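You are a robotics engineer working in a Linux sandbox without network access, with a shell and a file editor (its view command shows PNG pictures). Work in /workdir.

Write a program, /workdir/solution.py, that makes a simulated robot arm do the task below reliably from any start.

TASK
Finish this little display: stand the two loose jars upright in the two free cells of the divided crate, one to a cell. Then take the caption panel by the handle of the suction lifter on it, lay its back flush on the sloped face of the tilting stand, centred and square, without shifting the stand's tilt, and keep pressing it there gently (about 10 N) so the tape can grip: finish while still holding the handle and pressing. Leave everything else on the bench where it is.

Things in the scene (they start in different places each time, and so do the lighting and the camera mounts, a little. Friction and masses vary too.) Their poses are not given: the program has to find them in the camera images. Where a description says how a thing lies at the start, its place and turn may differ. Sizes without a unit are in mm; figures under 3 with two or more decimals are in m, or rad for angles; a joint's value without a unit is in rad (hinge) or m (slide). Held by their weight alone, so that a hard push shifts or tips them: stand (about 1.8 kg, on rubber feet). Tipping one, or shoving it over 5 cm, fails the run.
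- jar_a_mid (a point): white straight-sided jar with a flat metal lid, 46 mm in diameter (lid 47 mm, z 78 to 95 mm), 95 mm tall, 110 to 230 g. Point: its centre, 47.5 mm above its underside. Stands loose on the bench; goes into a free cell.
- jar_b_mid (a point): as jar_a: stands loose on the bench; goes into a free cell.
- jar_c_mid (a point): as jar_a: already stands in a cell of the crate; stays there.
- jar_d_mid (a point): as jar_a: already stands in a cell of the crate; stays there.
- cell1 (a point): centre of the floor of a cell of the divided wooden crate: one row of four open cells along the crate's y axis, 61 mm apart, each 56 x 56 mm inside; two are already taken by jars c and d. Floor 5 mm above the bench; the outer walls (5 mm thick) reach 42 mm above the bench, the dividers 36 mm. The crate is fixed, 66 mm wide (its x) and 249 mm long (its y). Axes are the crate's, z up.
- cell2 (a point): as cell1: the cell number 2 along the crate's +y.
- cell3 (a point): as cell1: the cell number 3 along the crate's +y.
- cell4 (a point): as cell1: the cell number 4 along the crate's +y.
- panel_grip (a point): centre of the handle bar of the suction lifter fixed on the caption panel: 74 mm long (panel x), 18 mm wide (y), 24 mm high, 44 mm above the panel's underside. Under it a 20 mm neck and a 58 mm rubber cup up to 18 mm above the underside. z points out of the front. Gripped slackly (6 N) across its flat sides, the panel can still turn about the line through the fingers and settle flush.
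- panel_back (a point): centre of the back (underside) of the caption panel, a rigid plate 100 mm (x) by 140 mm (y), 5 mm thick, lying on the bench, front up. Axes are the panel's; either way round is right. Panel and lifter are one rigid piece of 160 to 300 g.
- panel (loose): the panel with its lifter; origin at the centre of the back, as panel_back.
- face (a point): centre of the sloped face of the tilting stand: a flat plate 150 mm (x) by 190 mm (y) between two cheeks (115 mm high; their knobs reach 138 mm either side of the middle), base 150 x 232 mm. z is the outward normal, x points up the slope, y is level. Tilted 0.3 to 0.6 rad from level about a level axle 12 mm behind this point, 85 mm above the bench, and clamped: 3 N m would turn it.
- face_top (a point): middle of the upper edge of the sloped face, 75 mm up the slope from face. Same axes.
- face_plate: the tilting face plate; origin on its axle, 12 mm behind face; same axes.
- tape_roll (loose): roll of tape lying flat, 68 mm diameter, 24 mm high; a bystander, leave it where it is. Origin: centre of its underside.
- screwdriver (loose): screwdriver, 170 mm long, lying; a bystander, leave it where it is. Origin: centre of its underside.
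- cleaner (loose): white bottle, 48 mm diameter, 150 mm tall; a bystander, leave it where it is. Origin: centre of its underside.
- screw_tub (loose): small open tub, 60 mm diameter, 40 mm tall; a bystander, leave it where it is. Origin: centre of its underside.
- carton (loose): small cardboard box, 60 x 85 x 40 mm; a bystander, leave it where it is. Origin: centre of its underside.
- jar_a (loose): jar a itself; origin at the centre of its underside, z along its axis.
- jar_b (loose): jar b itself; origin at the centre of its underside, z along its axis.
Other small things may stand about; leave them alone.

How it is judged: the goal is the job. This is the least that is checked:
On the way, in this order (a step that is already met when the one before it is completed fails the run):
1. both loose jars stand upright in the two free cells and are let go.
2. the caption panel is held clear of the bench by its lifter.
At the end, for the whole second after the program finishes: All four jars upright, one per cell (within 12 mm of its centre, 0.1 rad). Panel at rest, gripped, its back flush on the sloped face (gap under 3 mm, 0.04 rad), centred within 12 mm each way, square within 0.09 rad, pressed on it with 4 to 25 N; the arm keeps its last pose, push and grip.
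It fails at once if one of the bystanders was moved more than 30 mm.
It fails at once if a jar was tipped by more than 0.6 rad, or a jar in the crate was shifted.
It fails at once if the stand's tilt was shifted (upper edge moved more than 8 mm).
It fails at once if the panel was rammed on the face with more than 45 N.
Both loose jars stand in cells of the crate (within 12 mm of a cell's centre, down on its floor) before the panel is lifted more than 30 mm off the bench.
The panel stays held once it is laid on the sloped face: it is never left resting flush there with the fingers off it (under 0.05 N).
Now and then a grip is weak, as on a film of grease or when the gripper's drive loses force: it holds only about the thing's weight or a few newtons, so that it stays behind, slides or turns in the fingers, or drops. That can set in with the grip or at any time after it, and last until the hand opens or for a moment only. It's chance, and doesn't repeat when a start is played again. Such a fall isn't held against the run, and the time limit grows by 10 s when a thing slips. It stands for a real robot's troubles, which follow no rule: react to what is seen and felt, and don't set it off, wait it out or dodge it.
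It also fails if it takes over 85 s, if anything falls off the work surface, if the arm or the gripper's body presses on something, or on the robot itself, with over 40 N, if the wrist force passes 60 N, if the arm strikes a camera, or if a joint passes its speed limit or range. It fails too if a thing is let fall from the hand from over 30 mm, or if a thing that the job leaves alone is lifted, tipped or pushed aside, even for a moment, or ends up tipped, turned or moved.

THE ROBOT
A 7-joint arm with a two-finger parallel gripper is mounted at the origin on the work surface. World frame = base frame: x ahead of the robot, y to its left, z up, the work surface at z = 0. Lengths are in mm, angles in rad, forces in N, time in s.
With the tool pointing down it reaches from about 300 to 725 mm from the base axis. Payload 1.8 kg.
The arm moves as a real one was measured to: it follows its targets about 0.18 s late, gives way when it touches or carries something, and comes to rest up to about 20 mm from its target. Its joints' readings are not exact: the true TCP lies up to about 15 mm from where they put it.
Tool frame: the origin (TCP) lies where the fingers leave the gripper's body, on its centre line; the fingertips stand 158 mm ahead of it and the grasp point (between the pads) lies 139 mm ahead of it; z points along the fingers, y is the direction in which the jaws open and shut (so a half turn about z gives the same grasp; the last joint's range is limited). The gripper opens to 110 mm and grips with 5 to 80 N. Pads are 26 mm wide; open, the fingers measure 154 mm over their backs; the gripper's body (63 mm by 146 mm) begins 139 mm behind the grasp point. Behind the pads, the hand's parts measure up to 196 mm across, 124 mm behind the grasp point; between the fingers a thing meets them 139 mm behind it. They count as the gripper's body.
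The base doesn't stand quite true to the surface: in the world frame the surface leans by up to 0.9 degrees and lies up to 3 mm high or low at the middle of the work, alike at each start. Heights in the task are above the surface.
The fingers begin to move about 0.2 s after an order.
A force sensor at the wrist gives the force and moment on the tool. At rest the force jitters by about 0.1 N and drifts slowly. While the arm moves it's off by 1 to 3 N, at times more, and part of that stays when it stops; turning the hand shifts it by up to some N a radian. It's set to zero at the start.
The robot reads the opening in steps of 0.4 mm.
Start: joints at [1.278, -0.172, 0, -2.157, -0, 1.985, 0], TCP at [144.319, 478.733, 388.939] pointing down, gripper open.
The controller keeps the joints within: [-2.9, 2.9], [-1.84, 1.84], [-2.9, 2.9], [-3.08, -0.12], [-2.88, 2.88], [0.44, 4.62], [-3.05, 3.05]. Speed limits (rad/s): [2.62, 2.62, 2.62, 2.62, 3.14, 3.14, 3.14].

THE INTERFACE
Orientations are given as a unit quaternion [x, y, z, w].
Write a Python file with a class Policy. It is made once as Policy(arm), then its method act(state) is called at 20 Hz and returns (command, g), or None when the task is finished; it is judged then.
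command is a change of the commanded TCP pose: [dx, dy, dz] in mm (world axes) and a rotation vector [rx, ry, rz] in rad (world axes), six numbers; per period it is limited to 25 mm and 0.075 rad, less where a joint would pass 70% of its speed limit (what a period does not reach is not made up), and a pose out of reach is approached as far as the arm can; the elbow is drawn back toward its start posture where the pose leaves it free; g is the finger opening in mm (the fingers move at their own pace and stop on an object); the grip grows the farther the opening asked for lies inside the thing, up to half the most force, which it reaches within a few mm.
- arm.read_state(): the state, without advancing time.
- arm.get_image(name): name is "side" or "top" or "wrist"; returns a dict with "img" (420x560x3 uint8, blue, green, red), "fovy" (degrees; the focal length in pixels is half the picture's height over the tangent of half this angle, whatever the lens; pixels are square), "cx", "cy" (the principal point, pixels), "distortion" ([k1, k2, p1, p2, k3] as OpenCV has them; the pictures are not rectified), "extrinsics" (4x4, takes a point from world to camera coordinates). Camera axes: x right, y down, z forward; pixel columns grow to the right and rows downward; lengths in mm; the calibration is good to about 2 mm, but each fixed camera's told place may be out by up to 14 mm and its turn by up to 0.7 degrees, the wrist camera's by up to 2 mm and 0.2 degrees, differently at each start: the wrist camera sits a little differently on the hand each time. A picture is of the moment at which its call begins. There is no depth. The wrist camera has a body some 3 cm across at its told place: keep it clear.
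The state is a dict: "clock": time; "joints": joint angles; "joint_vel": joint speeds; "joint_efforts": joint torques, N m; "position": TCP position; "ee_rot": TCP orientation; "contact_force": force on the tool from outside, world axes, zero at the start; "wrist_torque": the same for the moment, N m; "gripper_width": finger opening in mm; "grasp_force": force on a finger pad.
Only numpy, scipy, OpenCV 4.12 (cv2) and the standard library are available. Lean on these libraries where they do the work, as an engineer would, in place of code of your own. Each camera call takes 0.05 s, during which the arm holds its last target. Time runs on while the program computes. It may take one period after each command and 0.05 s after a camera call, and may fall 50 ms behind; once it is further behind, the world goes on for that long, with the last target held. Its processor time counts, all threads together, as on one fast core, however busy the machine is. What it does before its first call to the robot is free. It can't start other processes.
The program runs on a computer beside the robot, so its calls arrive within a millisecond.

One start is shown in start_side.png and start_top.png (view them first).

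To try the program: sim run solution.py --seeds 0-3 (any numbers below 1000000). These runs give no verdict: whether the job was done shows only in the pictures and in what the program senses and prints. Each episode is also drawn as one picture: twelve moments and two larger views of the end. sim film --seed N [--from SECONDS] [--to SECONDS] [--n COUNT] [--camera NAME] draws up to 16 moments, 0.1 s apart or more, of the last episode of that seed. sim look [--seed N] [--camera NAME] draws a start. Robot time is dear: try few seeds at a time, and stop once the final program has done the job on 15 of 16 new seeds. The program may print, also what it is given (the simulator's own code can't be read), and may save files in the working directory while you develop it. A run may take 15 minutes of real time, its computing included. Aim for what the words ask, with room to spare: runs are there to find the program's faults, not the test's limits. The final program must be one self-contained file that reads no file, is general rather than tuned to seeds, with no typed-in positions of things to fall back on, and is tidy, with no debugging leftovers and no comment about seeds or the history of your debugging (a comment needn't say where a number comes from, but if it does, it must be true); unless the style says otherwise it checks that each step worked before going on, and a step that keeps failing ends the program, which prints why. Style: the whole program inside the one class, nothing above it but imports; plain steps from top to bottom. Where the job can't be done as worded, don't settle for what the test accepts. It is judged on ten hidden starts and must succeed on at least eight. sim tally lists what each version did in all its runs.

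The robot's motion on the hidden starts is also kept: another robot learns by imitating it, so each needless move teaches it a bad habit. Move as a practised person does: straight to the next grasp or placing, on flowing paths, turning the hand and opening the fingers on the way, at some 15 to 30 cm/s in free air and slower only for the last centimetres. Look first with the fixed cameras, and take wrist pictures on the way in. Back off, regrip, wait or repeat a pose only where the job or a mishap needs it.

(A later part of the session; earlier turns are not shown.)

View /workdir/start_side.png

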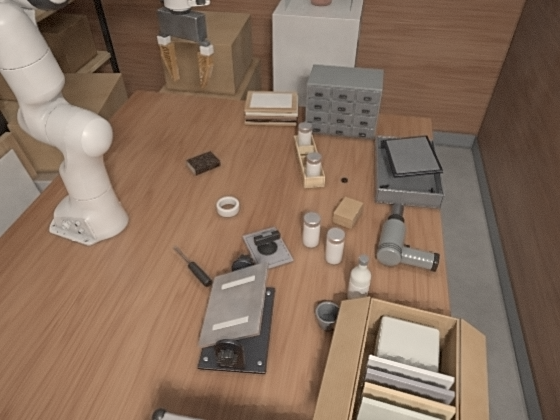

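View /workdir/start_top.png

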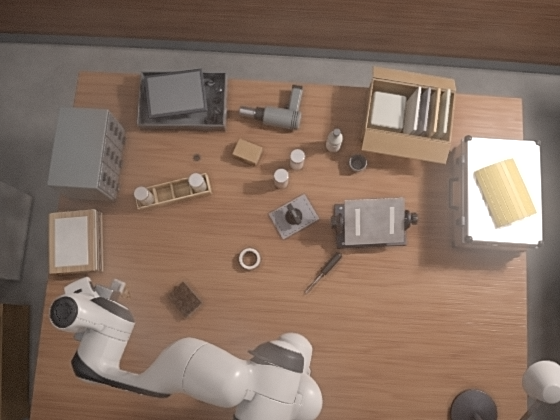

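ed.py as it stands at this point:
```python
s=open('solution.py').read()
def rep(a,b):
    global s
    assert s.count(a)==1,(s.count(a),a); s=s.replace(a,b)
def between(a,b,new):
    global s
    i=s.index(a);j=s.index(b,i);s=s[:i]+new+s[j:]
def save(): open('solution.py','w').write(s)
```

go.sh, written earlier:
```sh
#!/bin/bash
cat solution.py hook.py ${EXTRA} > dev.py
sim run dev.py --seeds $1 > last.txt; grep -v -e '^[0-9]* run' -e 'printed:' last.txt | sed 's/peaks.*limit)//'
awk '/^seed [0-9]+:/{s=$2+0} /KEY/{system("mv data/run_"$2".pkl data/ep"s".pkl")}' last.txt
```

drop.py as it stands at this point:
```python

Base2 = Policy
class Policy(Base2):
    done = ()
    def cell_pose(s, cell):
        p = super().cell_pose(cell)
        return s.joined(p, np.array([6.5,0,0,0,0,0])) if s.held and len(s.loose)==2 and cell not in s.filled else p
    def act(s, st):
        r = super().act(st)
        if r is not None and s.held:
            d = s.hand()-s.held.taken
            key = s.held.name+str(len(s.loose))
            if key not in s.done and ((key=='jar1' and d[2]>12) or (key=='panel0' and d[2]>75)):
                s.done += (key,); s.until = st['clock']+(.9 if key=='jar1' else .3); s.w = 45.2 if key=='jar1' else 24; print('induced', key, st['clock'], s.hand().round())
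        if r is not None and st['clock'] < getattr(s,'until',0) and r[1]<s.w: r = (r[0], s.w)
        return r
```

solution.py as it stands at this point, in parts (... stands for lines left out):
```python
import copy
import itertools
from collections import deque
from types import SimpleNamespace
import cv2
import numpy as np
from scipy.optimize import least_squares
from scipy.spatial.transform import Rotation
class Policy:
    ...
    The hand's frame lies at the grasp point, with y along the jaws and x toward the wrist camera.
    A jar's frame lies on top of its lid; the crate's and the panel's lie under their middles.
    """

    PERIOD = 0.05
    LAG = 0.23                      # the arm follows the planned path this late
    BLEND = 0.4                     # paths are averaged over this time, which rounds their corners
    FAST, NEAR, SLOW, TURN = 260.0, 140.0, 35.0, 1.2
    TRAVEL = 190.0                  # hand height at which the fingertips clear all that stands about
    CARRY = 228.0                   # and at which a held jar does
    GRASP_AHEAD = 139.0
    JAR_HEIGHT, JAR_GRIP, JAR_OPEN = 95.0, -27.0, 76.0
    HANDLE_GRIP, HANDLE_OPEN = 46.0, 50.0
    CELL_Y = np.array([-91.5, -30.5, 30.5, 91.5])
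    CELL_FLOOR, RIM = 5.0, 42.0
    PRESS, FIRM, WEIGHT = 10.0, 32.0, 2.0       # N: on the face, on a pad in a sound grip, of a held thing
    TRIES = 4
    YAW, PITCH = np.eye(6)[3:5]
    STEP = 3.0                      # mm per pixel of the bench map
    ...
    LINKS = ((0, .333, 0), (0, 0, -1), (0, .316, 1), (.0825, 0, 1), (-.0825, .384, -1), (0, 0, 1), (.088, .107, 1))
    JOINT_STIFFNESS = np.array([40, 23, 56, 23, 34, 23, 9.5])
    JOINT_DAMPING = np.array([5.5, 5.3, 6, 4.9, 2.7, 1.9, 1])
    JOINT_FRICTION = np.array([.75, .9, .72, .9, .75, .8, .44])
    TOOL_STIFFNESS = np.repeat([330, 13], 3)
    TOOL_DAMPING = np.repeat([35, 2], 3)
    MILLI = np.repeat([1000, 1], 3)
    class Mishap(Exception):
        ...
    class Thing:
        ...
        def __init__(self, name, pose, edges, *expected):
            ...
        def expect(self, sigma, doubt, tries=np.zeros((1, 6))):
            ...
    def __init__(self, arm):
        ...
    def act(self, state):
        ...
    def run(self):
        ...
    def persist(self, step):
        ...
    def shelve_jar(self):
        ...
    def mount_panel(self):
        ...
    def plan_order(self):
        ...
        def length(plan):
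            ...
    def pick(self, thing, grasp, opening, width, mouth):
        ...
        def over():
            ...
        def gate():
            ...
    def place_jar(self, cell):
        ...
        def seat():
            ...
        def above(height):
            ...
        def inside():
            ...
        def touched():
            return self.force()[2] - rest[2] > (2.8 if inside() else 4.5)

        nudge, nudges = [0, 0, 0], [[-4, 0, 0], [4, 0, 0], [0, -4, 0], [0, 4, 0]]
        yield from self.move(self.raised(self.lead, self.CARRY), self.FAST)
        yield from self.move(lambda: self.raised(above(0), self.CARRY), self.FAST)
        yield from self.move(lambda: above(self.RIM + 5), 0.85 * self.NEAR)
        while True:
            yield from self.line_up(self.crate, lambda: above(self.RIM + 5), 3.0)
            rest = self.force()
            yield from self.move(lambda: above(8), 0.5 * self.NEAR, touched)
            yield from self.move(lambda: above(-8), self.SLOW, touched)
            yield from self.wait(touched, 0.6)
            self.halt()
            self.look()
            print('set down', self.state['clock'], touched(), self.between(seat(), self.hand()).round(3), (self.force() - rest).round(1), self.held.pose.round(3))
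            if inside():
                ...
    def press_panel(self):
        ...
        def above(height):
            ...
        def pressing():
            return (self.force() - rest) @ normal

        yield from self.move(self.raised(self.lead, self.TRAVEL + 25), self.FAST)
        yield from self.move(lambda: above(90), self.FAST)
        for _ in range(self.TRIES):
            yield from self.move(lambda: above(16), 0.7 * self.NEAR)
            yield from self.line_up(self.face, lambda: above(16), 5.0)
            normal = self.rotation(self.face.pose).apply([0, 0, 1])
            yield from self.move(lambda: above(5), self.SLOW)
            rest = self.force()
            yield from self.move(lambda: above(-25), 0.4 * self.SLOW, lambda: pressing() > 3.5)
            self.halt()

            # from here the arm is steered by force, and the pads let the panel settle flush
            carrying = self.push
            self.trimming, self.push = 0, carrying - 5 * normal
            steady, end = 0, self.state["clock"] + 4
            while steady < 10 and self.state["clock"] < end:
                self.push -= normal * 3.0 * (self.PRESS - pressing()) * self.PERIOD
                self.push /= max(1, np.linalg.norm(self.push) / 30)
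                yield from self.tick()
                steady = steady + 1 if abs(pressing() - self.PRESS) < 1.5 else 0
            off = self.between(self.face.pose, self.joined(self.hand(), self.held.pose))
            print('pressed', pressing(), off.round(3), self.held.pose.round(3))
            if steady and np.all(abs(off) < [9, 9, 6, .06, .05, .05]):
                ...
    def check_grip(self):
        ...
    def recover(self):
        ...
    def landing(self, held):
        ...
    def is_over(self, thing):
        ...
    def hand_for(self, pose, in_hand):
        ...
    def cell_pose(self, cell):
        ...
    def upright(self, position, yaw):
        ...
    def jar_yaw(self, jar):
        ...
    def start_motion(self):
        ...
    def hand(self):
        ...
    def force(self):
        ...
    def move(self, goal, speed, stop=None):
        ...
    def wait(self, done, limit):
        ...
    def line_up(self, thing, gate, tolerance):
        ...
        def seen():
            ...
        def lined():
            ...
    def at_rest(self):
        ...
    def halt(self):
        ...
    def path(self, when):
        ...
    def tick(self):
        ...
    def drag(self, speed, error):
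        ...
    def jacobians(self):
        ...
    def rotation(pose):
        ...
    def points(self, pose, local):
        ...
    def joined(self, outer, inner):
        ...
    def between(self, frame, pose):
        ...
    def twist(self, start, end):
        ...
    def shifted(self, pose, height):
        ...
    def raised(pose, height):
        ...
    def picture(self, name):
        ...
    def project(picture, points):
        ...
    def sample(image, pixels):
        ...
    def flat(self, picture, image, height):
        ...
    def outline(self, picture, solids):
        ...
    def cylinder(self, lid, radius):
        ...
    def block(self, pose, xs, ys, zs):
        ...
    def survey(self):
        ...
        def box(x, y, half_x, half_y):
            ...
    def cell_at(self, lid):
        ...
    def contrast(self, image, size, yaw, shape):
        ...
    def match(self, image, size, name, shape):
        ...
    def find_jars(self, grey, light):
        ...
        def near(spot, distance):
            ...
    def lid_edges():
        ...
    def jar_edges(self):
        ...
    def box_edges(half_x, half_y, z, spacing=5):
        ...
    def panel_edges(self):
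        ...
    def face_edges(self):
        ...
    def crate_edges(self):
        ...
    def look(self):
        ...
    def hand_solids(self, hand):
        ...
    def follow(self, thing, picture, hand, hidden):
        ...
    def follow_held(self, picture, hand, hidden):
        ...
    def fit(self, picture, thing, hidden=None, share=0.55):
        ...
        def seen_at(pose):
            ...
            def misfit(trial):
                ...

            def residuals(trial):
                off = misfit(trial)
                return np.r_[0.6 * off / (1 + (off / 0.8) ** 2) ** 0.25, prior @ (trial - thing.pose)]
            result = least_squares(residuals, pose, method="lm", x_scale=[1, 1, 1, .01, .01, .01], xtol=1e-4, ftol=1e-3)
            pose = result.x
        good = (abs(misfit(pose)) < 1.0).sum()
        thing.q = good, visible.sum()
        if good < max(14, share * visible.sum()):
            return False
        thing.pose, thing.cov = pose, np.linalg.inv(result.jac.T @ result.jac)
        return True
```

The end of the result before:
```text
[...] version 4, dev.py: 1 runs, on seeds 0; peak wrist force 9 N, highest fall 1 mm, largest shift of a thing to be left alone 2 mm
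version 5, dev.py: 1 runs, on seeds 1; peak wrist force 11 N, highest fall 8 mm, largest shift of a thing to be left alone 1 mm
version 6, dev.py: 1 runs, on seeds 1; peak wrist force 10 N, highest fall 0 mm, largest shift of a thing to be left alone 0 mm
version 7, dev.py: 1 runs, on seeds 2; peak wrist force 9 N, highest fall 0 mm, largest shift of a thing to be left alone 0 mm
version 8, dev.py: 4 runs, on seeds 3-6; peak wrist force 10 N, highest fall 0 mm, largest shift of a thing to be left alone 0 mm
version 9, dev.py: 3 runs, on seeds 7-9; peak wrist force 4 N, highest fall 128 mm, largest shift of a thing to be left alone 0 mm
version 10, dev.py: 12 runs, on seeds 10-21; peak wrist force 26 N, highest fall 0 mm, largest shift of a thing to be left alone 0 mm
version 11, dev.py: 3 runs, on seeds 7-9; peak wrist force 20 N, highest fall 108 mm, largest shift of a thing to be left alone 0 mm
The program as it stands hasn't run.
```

```bash
cd /workdir && sed -n 255,560p solution.py
```

```text
    def recover(self):
        """Put back what is weakly held, open the hand, and find the thing again."""
        thing, held = self.target, self.held
        self.held, self.looking = None, False
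        self.trimming, self.push = 1, np.zeros(3)
        dropped = held and self.state["gripper_width"] < held.width - 5
        if held and not dropped:
            if self.hand()[2] < held.taken[2] + 15:
                self.halt()
            yield from self.move(lambda: np.r_[held.taken[:2], self.lead[2], held.taken[3:]], self.FAST)
            yield from self.move(held.taken, 0.7 * self.NEAR)
            yield from self.wait(self.at_rest, 1.5)
        elif dropped and np.linalg.norm(self.hand()[:2] - held.taken[:2]) > 10:
            thing.pose = self.landing(held)
        self.opening = self.JAR_OPEN if thing.name == "jar" else self.HANDLE_OPEN
        yield from self.wait(lambda: self.state["gripper_width"] > self.opening - 8, 1.0)

        if thing.name == "jar":
            thing.expect([30, 30, 5, 0, 0, 0], 60)
        else:
            thing.expect([30, 30, 5, .2, .03, .03], 45, np.outer(np.linspace(-.3, .3, 7), self.YAW))
        self.watched = [thing] + [other for other in self.watched if other is not thing]
        self.look()
        self.looking = True
        if thing.eye is None:               # stand off a little, so that the fingers do not hide it
            spot = self.joined(self.upright(thing.pose[:3], self.lead[3]), np.array([-45., 0, 0, 0, 0, 0]))
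            yield from self.move(self.raised(self.lead, self.CARRY), self.FAST)
            yield from self.move(self.raised(spot, self.CARRY), self.FAST, lambda: thing.eye is not None)
            yield from self.wait(lambda: thing.eye is not None, 1.0)
        if thing.eye is None:               # clear the top camera's view and look at the whole bench again
            self.looking = False
            yield from self.move(self.home, self.FAST)
            yield from self.wait(self.at_rest, 1.5)
            self.survey()
        elif thing.name == "jar" and self.cell_at(thing.pose) is not None:
            self.filled.append(self.cell_at(thing.pose))
            self.loose.remove(thing)
            self.watched.remove(thing)

    def landing(self, held):
        """Where a thing that has just left the hand should come down."""
        now = self.state["clock"]
        pose = self.joined(self.hand(), held.pose)
        pose[:2] += (self.path(now - self.LAG + 0.05) - self.path(now - self.LAG))[:2]
        if held.name == "jar":
            return np.r_[pose[:2], self.target.pose[2:]]
        if np.linalg.norm(pose[:2] - self.face.pose[:2]) < 70:
            return self.joined(self.face.pose, self.between(self.face.pose, pose) * [1, 1, 0, 1, 0, 0])
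        return self.upright(np.r_[pose[:2], self.crate.pose[2]], pose[3])

    def is_over(self, thing):
        return np.linalg.norm(thing.pose[:2] - self.lead[:2]) < 20

    def hand_for(self, pose, in_hand):
        """The hand's pose that puts a held thing at a pose."""
        return self.joined(pose, self.between(in_hand, np.zeros(6)))

    def cell_pose(self, cell):
        """A jar's pose when it stands in a cell, turned as the hand that puts it there."""
        mouth = self.points(self.crate.pose, np.array([0, self.CELL_Y[cell], self.RIM]))
        return self.shifted(self.upright(mouth, self.crate.pose[3] + self.crate_turn),
                            self.CELL_FLOOR + self.JAR_HEIGHT - self.RIM)

    def upright(self, position, yaw):
        """A pose square to the bench, whose lean shows in the panel lying on it."""
        up = self.rotation(self.panel.pose).apply([0, 0, 1])
        ahead, left, high = Rotation.from_euler("z", -yaw).apply(up)
        return np.r_[position, yaw, ahead / high, -left / high]

    def jar_yaw(self, jar):
        """A turn of the hand on the way to the crate's at which both fingers have room."""
        now, then = self.lead[3], self.cell_pose(0)[3]
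        blocked = self.clutter.copy()
        for lid in self.lids:
            blocked[self.outline(self.top, [self.cylinder(lid, 33)]) > 0] = 0
        others = [self.cylinder(other.pose - self.top_error, 25) for other in self.loose if other is not jar]
        blocked |= self.outline(self.top, others)
        room = cv2.distanceTransform(1 - self.flat(self.top, blocked, 75), cv2.DIST_L2, 5) * self.STEP
        yaws = np.arctan2(jar.pose[1], jar.pose[0]) + np.arange(-2.4, 2.4, 0.05)
        across = np.c_[-np.sin(yaws), np.cos(yaws)]
        fingers = (jar.pose - self.top_error)[:2] + np.array([-58, -42, 42, 58])[:, None, None] * across
        index = np.rint((fingers - self.grid[0, 0]) / self.STEP).astype(int)
        free = room.flat[np.ravel_multi_index(index.T, room.shape, mode="clip")].min(axis=1)
        turning = abs(yaws - now) + abs(yaws - then) + 0.3 * abs(yaws - (now + then) / 2)
        return yaws[np.argmin(turning + 0.15 * np.maximum(0, 32 - free))]

    # ------------------------------------------------------------------ motion

    def start_motion(self):
        self.state = self.arm.read_state()
        self.lead = np.zeros(6)
        self.lead = self.hand()             # runs ahead along straight lines; the arm follows its smoothed trail
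        self.trail = deque([np.r_[self.state["clock"] - self.PERIOD, self.lead]], 40)
        self.sent = self.state["position"].copy(), Rotation.from_quat(self.state["ee_rot"])
        self.home = self.lead.copy()
        self.trim, self.trimming = np.zeros(6), 1
        self.push = np.zeros(3)
        self.forces = deque([self.state["contact_force"]], 3)
        self.looking, self.looked = False, self.state["clock"]

    def hand(self):
        turn = Rotation.from_quat(self.state["ee_rot"])
        angles = (turn * Rotation.from_rotvec([np.pi, 0, 0])).as_euler("ZYX")
        angles[0] += 2 * np.pi * np.round((self.lead[3] - angles[0]) / (2 * np.pi))
        return np.r_[self.state["position"] + turn.apply([0, 0, self.GRASP_AHEAD]), angles]

    def force(self):
        return np.mean(self.forces, axis=0)

    def move(self, goal, speed, stop=None):
        """Run the lead to a pose, or to what a function gives, unless `stop` cuts it short."""
        while not (stop and stop()):
            gap = (goal() if callable(goal) else goal) - self.lead
            needed = max(np.linalg.norm(gap[:3]) / speed, np.linalg.norm(gap[3:]) / self.TURN)
            if needed < 0.015:
                return
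            elapsed = min(self.state["clock"] - self.trail[-1][0], 2 * self.PERIOD)
            self.lead = self.lead + gap * min(1, elapsed / needed)
            yield from self.tick()

    def wait(self, done, limit):
        end = self.state["clock"] + limit
        while not done():
            if self.state["clock"] > end:
                return False
            yield from self.tick()
        return True

    def line_up(self, thing, gate, tolerance):
        """Hold the lead at a gate until the thing has been seen from close by and the hand is on the gate's axis."""
        def seen():
            return thing.eye is not None and np.linalg.norm(thing.eye[:3] - self.hand()[:3]) < 160

        def lined():
            self.lead = gate()
            off = self.between(self.lead, self.hand())
            return seen() and np.hypot(*off[:2]) < tolerance and np.abs(off[3:]).max() < 0.04
        yield from self.wait(lined, 2.5)
        if not seen():
            raise (RuntimeError if self.held else self.Mishap)(f"the wrist camera does not find the {thing.name}")

    def at_rest(self):
        return np.linalg.norm((self.path(self.state["clock"] - self.LAG) - self.lead)[:3]) < 2

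    def halt(self):
        """Stop where the arm is due now, dropping the rest of the path."""
        self.lead = self.path(self.state["clock"] - self.LAG)
        self.trail = deque([np.r_[self.trail[-1][0], self.lead]], 40)

    def path(self, when):
        """The lead's trail, smoothed."""
        trail = np.array(self.trail)
        times = when - np.linspace(0, self.BLEND, 17)
        return np.array([np.interp(times, trail[:, 0], column).mean() for column in trail.T[1:]])

    def tick(self):
        """Send one command: the smoothed path, led for drag and trimmed for the arm's sag."""
        now = self.state["clock"]
        elapsed = min(now - self.trail[-1][0], 2 * self.PERIOD)
        self.trail.append(np.r_[now, self.lead])
        target = self.path(now)
        speed = self.twist(self.path(now - self.PERIOD), target) / self.PERIOD
        error = self.twist(self.hand(), self.path(now - self.LAG)) * self.trimming
        pace = np.hypot(*speed[:2]) / 45 + np.linalg.norm(speed[3:]) / 0.5
        self.trim += 1.2 * elapsed * error / (1 + pace ** 2 + np.array([0, 0, speed[2] / 50, 0, 0, 0]) ** 2)
        ahead = self.trim + self.drag(speed, error) + 0.2 * error
        turn = Rotation.from_rotvec(ahead[3:]) * self.rotation(target) * Rotation.from_rotvec([np.pi, 0, 0])
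        step = target[:3] + ahead[:3] - turn.apply([0, 0, self.GRASP_AHEAD]) - self.sent[0]
        twist = (turn * self.sent[1].inv()).as_rotvec()
        share = 1 / max(1, np.linalg.norm(step) / 24, np.linalg.norm(twist) / 0.074)
        self.sent = self.sent[0] + share * step, Rotation.from_rotvec(share * twist) * self.sent[1]
        yield share * np.r_[step, twist], self.opening

        self.forces.append(self.state["contact_force"])
        if self.held:
            self.check_grip()
        if self.looking and self.state["clock"] > self.looked + 0.29:
            self.look()

    def drag(self, speed, error):
        """How far to lead the target so that the joints' friction and damping do not bend the path."""
        flange, grasp = self.jacobians()
        stiffness = np.diag(self.JOINT_STIFFNESS) + flange.T * self.TOOL_STIFFNESS @ flange
        damping = np.diag(self.JOINT_DAMPING) + flange.T * self.TOOL_DAMPING @ flange
        to_joints = np.linalg.pinv(grasp) / self.MILLI
        rates = to_joints @ speed
        torque = self.JOINT_FRICTION * np.tanh((rates + 2.5 * to_joints @ error) / 0.024)
        torque += damping @ rates + grasp[:3].T @ self.push
        return self.MILLI * (grasp @ np.linalg.solve(stiffness, torque)) - 0.12 * speed

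    def jacobians(self):
        """Joint speeds to the speed of the flange and of the grasp point (m/s and rad/s)."""
        frame, origins, axes = np.eye(4), [], []
        for angle, (along, up, twist) in zip(self.state["joints"], self.LINKS):
            link = np.eye(4)
            link[:3, :3] = Rotation.from_euler("XZ", [twist * np.pi / 2, angle]).as_matrix()
            link[:3, 3] = [along, 0, 0] + up * link[:3, 2]
            frame = frame @ link
            origins.append(frame[:3, 3])
            axes.append(frame[:3, 2])
        return [np.hstack([np.cross(axes, point - np.array(origins)), axes]).T
                for point in (origins[-1], self.hand()[:3] / 1000)]

    # ------------------------------------------------------------------ poses

    @staticmethod
    def rotation(pose):
        return Rotation.from_euler("ZYX", pose[3:])

    def points(self, pose, local):
        return local @ self.rotation(pose).as_matrix().T + pose[:3]

    def joined(self, outer, inner):
        angles = (self.rotation(outer) * self.rotation(inner)).as_euler("ZYX")
        angles[0] += 2 * np.pi * np.round((outer[3] + inner[3] - angles[0]) / (2 * np.pi))
        return np.r_[self.points(outer, inner[:3]), angles]

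    def between(self, frame, pose):
        back = self.rotation(frame).inv()
        return np.r_[back.apply(pose[:3] - frame[:3]), (back * self.rotation(pose)).as_euler("ZYX")]

    def twist(self, start, end):
        return np.r_[end[:3] - start[:3], (self.rotation(end) * self.rotation(start).inv()).as_rotvec()]

    def shifted(self, pose, height):
        return np.r_[self.points(pose, np.array([0, 0, height])), pose[3:]]

    @staticmethod
    def raised(pose, height):
        return np.r_[pose[:2], max(pose[2], height), pose[3:]]

    # ------------------------------------------------------------------ pictures

    def picture(self, name):
        shot = self.arm.get_image(name)
        _, green, red = cv2.split(shot["img"].astype(np.float32))
        return SimpleNamespace(
            red=red, green=green, view=shot["extrinsics"], lens=shot["distortion"][0],
            focal=len(red) / 2 / np.tan(np.radians(shot["fovy"]) / 2), centre=np.array([shot["cx"], shot["cy"]]),
            # dark on the red-brown bench, lit or in shadow; bright on grey, white and pale wood
            pale=cv2.GaussianBlur(green - 1.5 * (red - green), None, 0.7))

    @staticmethod
    def project(picture, points):
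        local = points @ picture.view[:3, :3].T + picture.view[:3, 3]
        ray = local[..., :2] / np.maximum(local[..., 2:], 10)
        spread = np.minimum(ray[..., :1] ** 2 + ray[..., 1:] ** 2, 1.5)
        return ray * (1 + picture.lens * spread) * picture.focal + picture.centre

    @staticmethod
    def sample(image, pixels):
        return cv2.remap(image, pixels.astype(np.float32), None, cv2.INTER_LINEAR)

    def flat(self, picture, image, height):
        """The image mapped onto the level plane at a height."""
        return self.sample(image, self.project(picture, np.dstack([self.grid, np.full(self.grid.shape[:2], height)])))

    def outline(self, picture, solids):
        """Mask of what convex solids, given by their corners, cover in a picture."""
        mask = np.zeros(picture.red.shape, np.uint8)
        for corners in solids:
            cv2.fillConvexPoly(mask, cv2.convexHull(self.project(picture, corners).astype(np.int32)), 1)
        return mask

    def cylinder(self, lid, radius):
        turn = np.linspace(0, 2 * np.pi, 16, endpoint=False)
        return self.points(lid, np.array([[radius * np.cos(a), radius * np.sin(a), z]
                                          for a in turn for z in (0, -self.JAR_HEIGHT)]))

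    def block(self, pose, xs, ys, zs):
        return self.points(pose, np.array(list(itertools.product(xs, ys, zs)), float))

    # ------------------------------------------------------------------ first look

    def survey(self):
        """Find everything in the top picture, and the stand's tilt in the side picture."""
        self.top = top = self.picture("top")
        self.grid = np.dstack(np.meshgrid(np.arange(150, 860, self.STEP), np.arange(-700, 700, self.STEP),
                                          indexing="ij"))
        radius = np.linalg.norm(self.grid, axis=2)
        self.reachable = (radius < 780) & (self.grid[..., 0] > 250)        # and not hidden by the arm
        redness = np.log((top.red + 8) / (top.green + 8))
        grey = np.clip(1 - redness / np.median(self.flat(top, redness, 0)), 0, 1)
        light = np.log(top.green + 8)
        light -= np.median(self.flat(top, light, 0))
        self.clutter = cv2.medianBlur((grey > 0.3).astype(np.uint8), 3)

        def box(x, y, half_x, half_y):
            return (x < half_x) & (y < half_y)
        panel = self.match(self.flat(top, grey, 5), 110, "panel", lambda x, y: (
            box(x, y, 48, 68) & ~box(x, y, 30, 30), box(x, y, 64, 84) & ~box(x, y, 52, 72)))
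        stand = self.match(self.flat(top, grey, 80), 170, "stand", lambda x, y: (
            box(x, y, 70, 100) | box(x, y, 18, 135), box(x, y, 100, 135) & ~box(x, y, 82, 118) & (x > 30)))
        crate = self.match(self.flat(top, np.minimum(grey / 0.4, 1), self.RIM), 150, "crate", lambda x, y: (
            box(x, y, 33, 124.5) & ~box(x, y, 27, 118.5), box(x, y, 48, 140) & ~box(x, y, 38, 130)))
        panel[3] -= np.pi * np.round((panel[3] - stand[3]) / np.pi)
        yaws = np.outer([-.07, 0, .07], self.YAW)
        self.panel = self.Thing("panel", panel, self.box_edges(50, 70, 5), [4, 4, 0, .1, 0, 0], 6, yaws)
        self.crate = self.Thing("crate", crate, self.crate_edges(), [4, 4, 0, .1, 0, 0], 6, yaws)
        self.face = self.Thing("stand", stand + [0, 0, 96, 0, -0.45, 0], self.face_edges(),
                               [6, 6, 0, .1, .01, 0], 12, yaws)
        for thing in (self.panel, self.crate, self.face):
            self.fit(top, thing)
        self.panel.edges = self.panel_edges()

        # the side camera's told place is off as well, so only the tilt is taken from it
```

```bash
cd /workdir && cat > e1.py <<'EOF'
from ed import *
rep('''            yield from self.move(held.taken, 0.7 * self.NEAR)
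''','''            if self.lead[2] > held.taken[2] + 15:
                yield from self.move(self.shifted(held.taken, 15), self.NEAR)
            yield from self.move(held.taken, self.SLOW)
''')
rep('''        """Where a thing that has just left the hand should come down."""
        now = self.state["clock"]
        pose = self.joined(self.hand(), held.pose)
        pose[:2] += (self.path(now - self.LAG + 0.05) - self.path(now - self.LAG))[:2]
''','''        """Where a thing should have come down. It left the hand a moment before the fingers closed on nothing."""
        pose = self.joined(self.path(self.state["clock"] - self.LAG - 0.15), held.pose)
''')
rep("[30, 30, 5, .2, .03, .03], 45,","[30, 30, 5, .2, .03, .03], 54,")
rep("""            print('set down', self.state['clock'], touched(), self.between(seat(), self.hand()).round(3), (self.force() - rest).round(1), self.held.pose.round(3))
""","")
rep("""            print('pressed', pressing(), off.round(3), self.held.pose.round(3))
""","")
rep("""        thing.q = good, visible.sum()
""","")
rep('''    FAST, NEAR, SLOW, TURN = 260.0, 140.0, 35.0, 1.2
''','''    FAST, NEAR, SLOW = 260.0, 140.0, 35.0       # mm/s: in free air, near things, onto things
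    TURN = 1.2                      # rad/s
''')
save()
EOF
python3 e1.py
sed -i 's/np.array(\[6.5,0,0,0,0,0\])/np.array([10.,0,0,0,0,0])/' drop.py
EXTRA=drop.py ./go.sh 8-9
```

```text
seed 8: ran (38.44 s, 0.54 s of it while the program computed)
  : {'wrist_N': 18.03, 'joint_speed': 0.44}
    At 9.0 s the jar landed on the crate's rim
    induced jar1 14.6333 [555.  48.  83.   2.   0.  -0.]
    At 15.0 s the grip on the jar went weak
    At 26.6 s the grip on the panel went weak
    induced panel0 28.8833 [437. -46. 121.  -0.  -0.  -0.]
    At 29.5 s the panel left the fingers
    Done: the jars stand in the crate and the panel is pressed on the stand
    KEY 16803 min grip (0, 29.1)
seed 9: ran (38.44 s, 0.54 s of it while the program computed)
  : {'wrist_N': 13.31, 'joint_speed': 0.35}
    At 9.0 s the jar landed on the crate's rim
    At 10.5 s the jar landed on the crate's rim
    induced jar1 16.975 [681.   8.  83.  -1.  -0.   0.]
    At 17.4 s the grip on the jar went weak
    induced panel0 28.825 [456. -12. 123.   0.  -0.  -0.]
    At 29.4 s the panel left the fingers
    Done: the jars stand in the crate and the panel is pressed on the stand
    KEY 995086 min grip (0, 29.1)
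seed 8 drawn, picture: /workdir/pics/film_47_8.png
seed 9 drawn, picture: /workdir/pics/film_47_9.png
```

View /workdir/pics/film_47_9.png

```bash
cd /workdir && sim tally | tail -3; awk 'length>120{print FILENAME": "FNR}' solution.py; python3 -m pyflakes solution.py; for c in $(grep -oE '\b[A-Z][A-Z_]{2,}\b' solution.py | sort -u); do echo -n "$c:$(grep -cw $c solution.py) "; done
```

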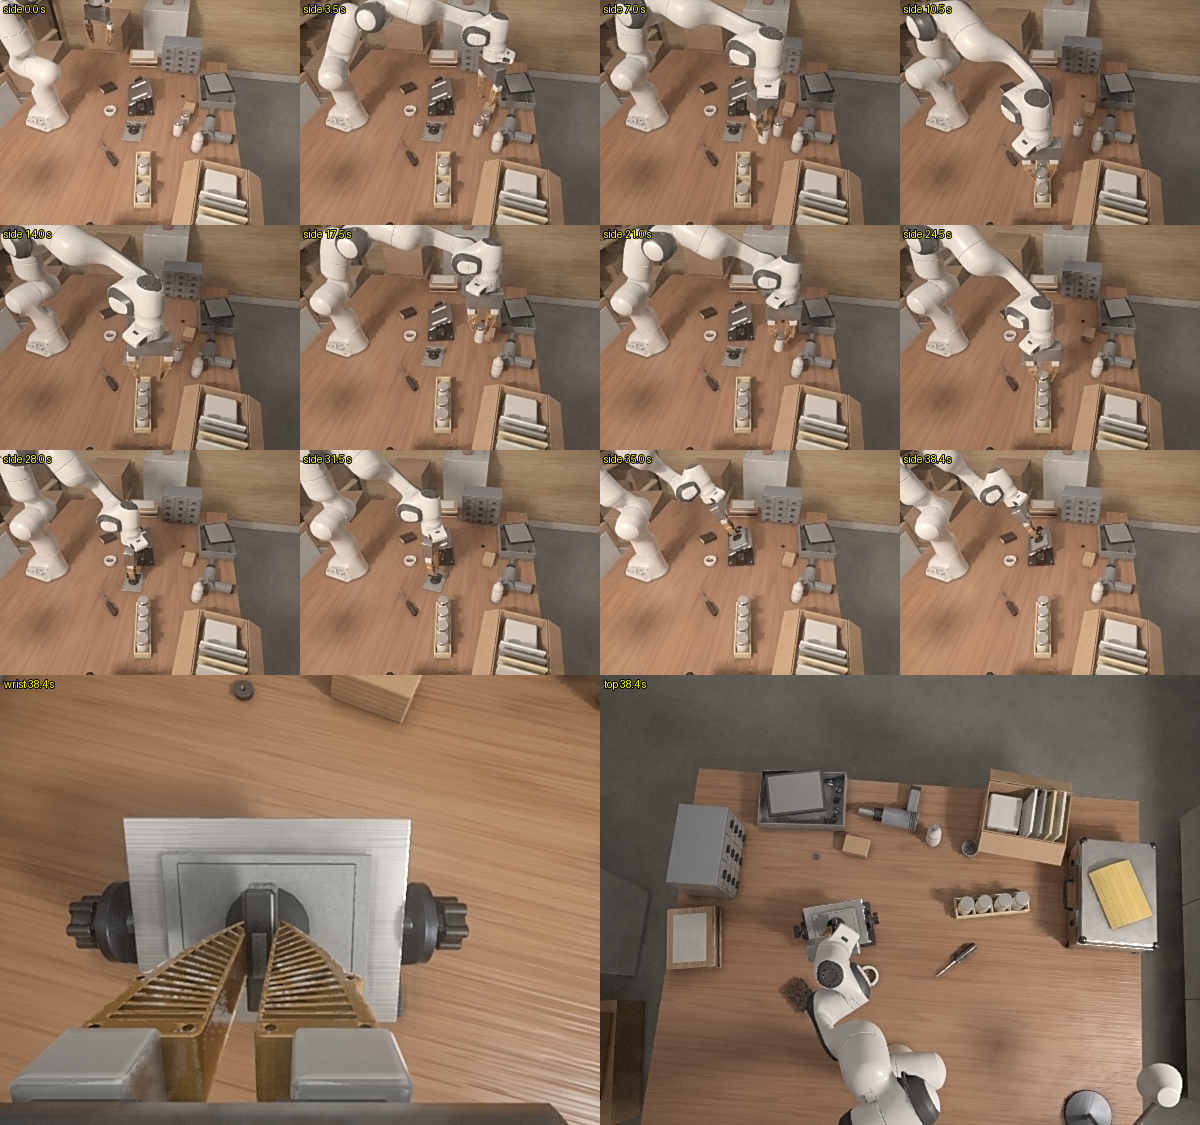

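```text
version 11, dev.py: 3 runs, on seeds 7-9; peak wrist force 20 N, highest fall 108 mm, largest shift of a thing to be left alone 0 mm
version 12, dev.py: 2 runs, on seeds 8-9; peak wrist force 18 N, highest fall 117 mm, largest shift of a thing to be left alone 57 mm
The program as it stands hasn't run.
BLEND:2 CARRY:5 CELL_FLOOR:2 CELL_Y:5 FAST:12 FIRM:3 GRASP_AHEAD:3 HANDLE_GRIP:2 HANDLE_OPEN:3 INTER_LINEAR:1 JAR_GRIP:2 JAR_HEIGHT:7 JAR_OPEN:3 JOINT_DAMPING:2 JOINT_FRICTION:2 JOINT_STIFFNESS:2 LAG:5 LINKS:2 MILLI:3 NEAR:9 PERIOD:6 PITCH:3 PRESS:3 RIM:9 SLOW:6 STEP:5 TOOL_DAMPING:2 TOOL_STIFFNESS:2 TRAVEL:5 TRIES:4 TURN:2 WEIGHT:2 YAW:3 ZYX:4
```

View /workdir/pics/film_47_8.png

```bash
cd /workdir && cat last.txt; sim film --seed 8 --from 27.5 --to 33 --n 12 --camera top; sim film --seed 9 --from 27.5 --to 33 --n 12 --camera top; sim look --seed 9 --camera top; sim look --seed 8 --camera top
```

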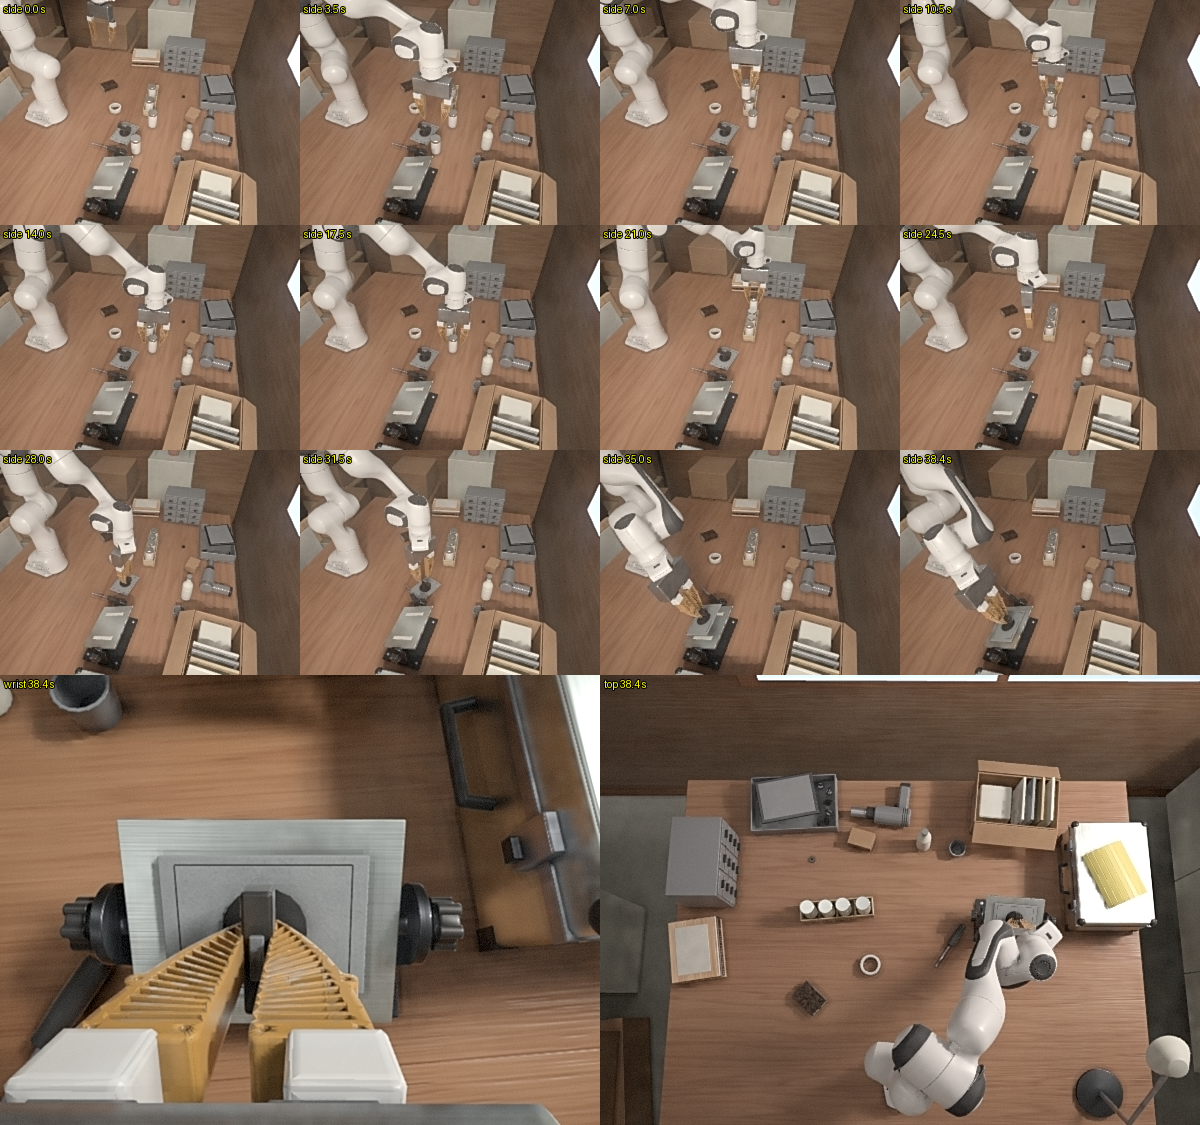

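```text
seed 8: ran (38.44 s, 0.54 s of it while the program computed)
  peaks (forces smoothed over 0.04 s; joint_speed as a share of its limit): {'wrist_N': 18.03, 'joint_speed': 0.44}
  printed:
    At 9.0 s the jar landed on the crate's rim
    induced jar1 14.6333 [555.  48.  83.   2.   0.  -0.]
    At 15.0 s the grip on the jar went weak
    At 26.6 s the grip on the panel went weak
    induced panel0 28.8833 [437. -46. 121.  -0.  -0.  -0.]
    At 29.5 s the panel left the fingers
    Done: the jars stand in the crate and the panel is pressed on the stand
    KEY 16803 min grip (0, 29.1)
seed 9: ran (38.44 s, 0.54 s of it while the program computed)
  peaks (forces smoothed over 0.04 s; joint_speed as a share of its limit): {'wrist_N': 13.31, 'joint_speed': 0.35}
  printed:
    At 9.0 s the jar landed on the crate's rim
    At 10.5 s the jar landed on the crate's rim
    induced jar1 16.975 [681.   8.  83.  -1.  -0.   0.]
    At 17.4 s the grip on the jar went weak
    induced panel0 28.825 [456. -12. 123.   0.  -0.  -0.]
    At 29.4 s the panel left the fingers
    Done: the jars stand in the crate and the panel is pressed on the stand
    KEY 995086 min grip (0, 29.1)
seed 8 drawn, picture: /workdir/pics/film_47_8.png
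seed 9 drawn, picture: /workdir/pics/film_47_9.png
2 run
picture: /workdir/pics/part_2_8.png
picture: /workdir/pics/part_3_9.png
picture: /workdir/pics/look_2.png
picture: /workdir/pics/look_3.png
```

View /workdir/pics/part_2_8.png

View /workdir/pics/look_3.png

View /workdir/pics/look_2.png

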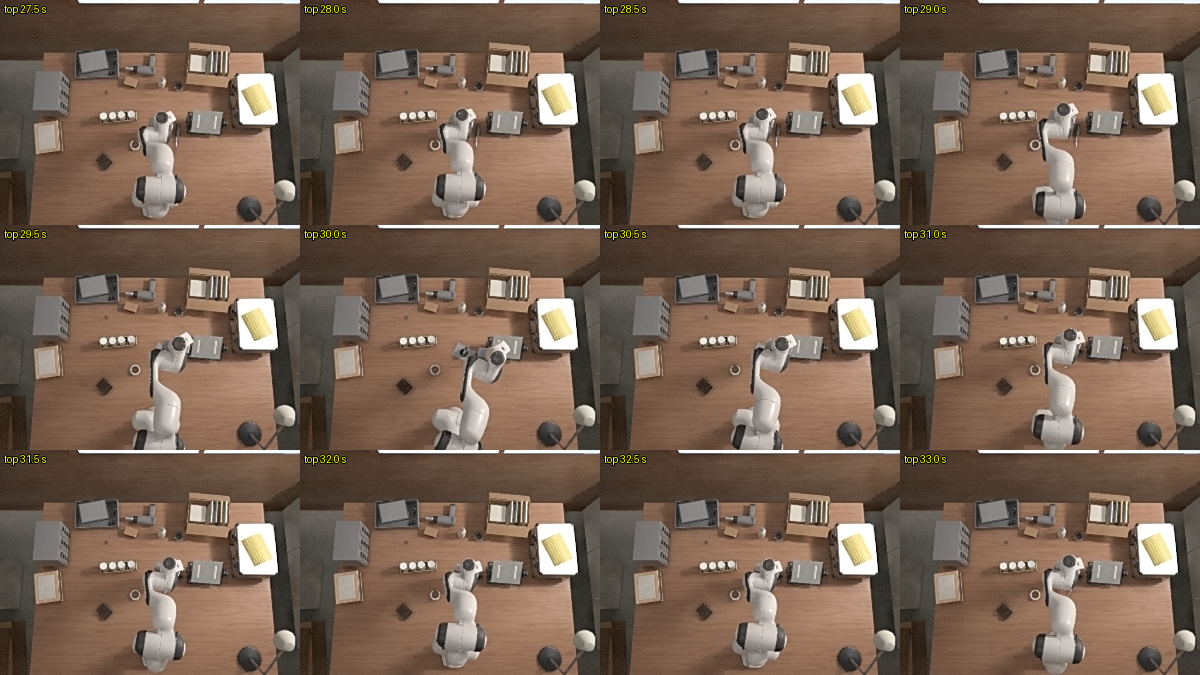

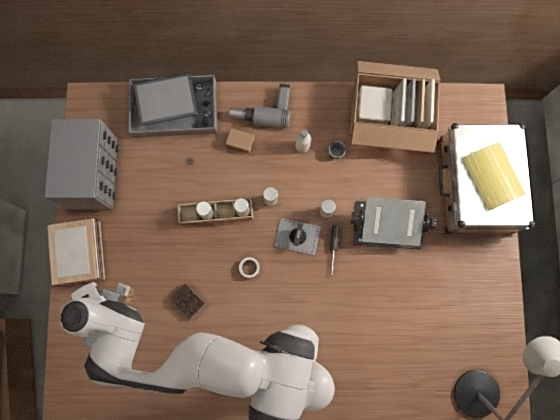

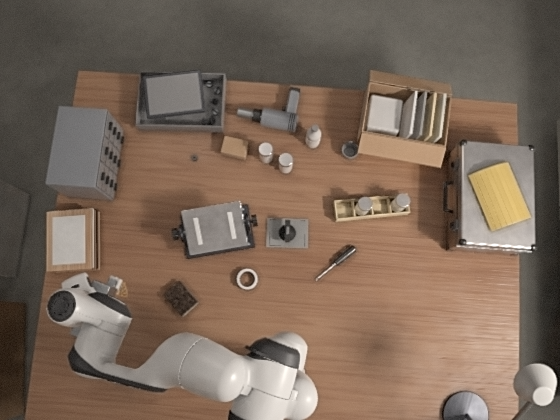

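```bash
cd /workdir && python3 - <<'EOF'
import pickle,glob,numpy as np
m=np.zeros(5)
for f in glob.glob('data/ep*.pkl'):
    for p in pickle.load(open(f,'rb'))['pics'][:4]: m=np.maximum(m,np.abs(p[2]['distortion']))
print('max |distortion|',m)
EOF
sim run solution.py --seeds 100-107; sim tally | tail -2
```

```text
seed 100: ran (12.66 s, 0.46 s of it while the program computed)
  peaks (forces smoothed over 0.04 s; joint_speed as a share of its limit): {'wrist_N': 3.25, 'joint_speed': 0.36}
  printed:
    Stopped: the wrist camera does not find the crate
seed 101: ran (28.01 s, 0.46 s of it while the program computed)
  peaks (forces smoothed over 0.04 s; joint_speed as a share of its limit): {'wrist_N': 12.62, 'joint_speed': 0.38}
  printed:
    Done: the jars stand in the crate and the panel is pressed on the stand
seed 102: ran (30.07 s, 0.42 s of it while the program computed)
  peaks (forces smoothed over 0.04 s; joint_speed as a share of its limit): {'wrist_N': 11.8, 'joint_speed': 0.3}
  printed:
    At 22.5 s the grip on the panel went weak
    Done: the jars stand in the crate and the panel is pressed on the stand
seed 103: ran (26.02 s, 0.47 s of it while the program computed)
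  peaks (forces smoothed over 0.04 s; joint_speed as a share of its limit): {'wrist_N': 7.68, 'joint_speed': 0.36}
  printed:
    Done: the jars stand in the crate and the panel is pressed on the stand
seed 104: ran (28.99 s, 0.39 s of it while the program computed)
  peaks (forces smoothed over 0.04 s; joint_speed as a share of its limit): {'wrist_N': 10.09, 'joint_speed': 0.35}
  printed:
    Done: the jars stand in the crate and the panel is pressed on the stand
seed 105: ran (29.95 s, 0.45 s of it while the program computed)
  peaks (forces smoothed over 0.04 s; joint_speed as a share of its limit): {'wrist_N': 9.37, 'joint_speed': 0.33}
  printed:
    Done: the jars stand in the crate and the panel is pressed on the stand
seed 106: ran (27.85 s, 0.45 s of it while the program computed)
  peaks (forces smoothed over 0.04 s; joint_speed as a share of its limit): {'wrist_N': 8.4, 'joint_speed': 0.32}
  printed:
    Done: the jars stand in the crate and the panel is pressed on the stand
seed 107: ran (27.39 s, 0.44 s of it while the program computed)
  peaks (forces smoothed over 0.04 s; joint_speed as a share of its limit): {'wrist_N': 8.82, 'joint_speed': 0.43}
  printed:
    Done: the jars stand in the crate and the panel is pressed on the stand
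seed 100 drawn, picture: /workdir/pics/film_55_100.png
seed 101 drawn, picture: /workdir/pics/film_55_101.png
seed 102 drawn, picture: /workdir/pics/film_55_102.png
seed 103 drawn, picture: /workdir/pics/film_55_103.png
seed 104 drawn, picture: /workdir/pics/film_55_104.png
seed 105 drawn, picture: /workdir/pics/film_55_105.png
seed 106 drawn, picture: /workdir/pics/film_55_106.png
seed 107 drawn, picture: /workdir/pics/film_55_107.png
8 run
version 12, dev.py: 2 runs, on seeds 8-9; peak wrist force 18 N, highest fall 117 mm, largest shift of a thing to be left alone 57 mm
version 13, solution.py as it stands: 8 runs, on seeds 100-107; peak wrist force 13 N, highest fall 0 mm, largest shift of a thing to be left alone 0 mm
Traceback (most recent call last):
  File "<stdin>", line 4, in <module>
_pickle.UnpicklingError: pickle data was truncated
```

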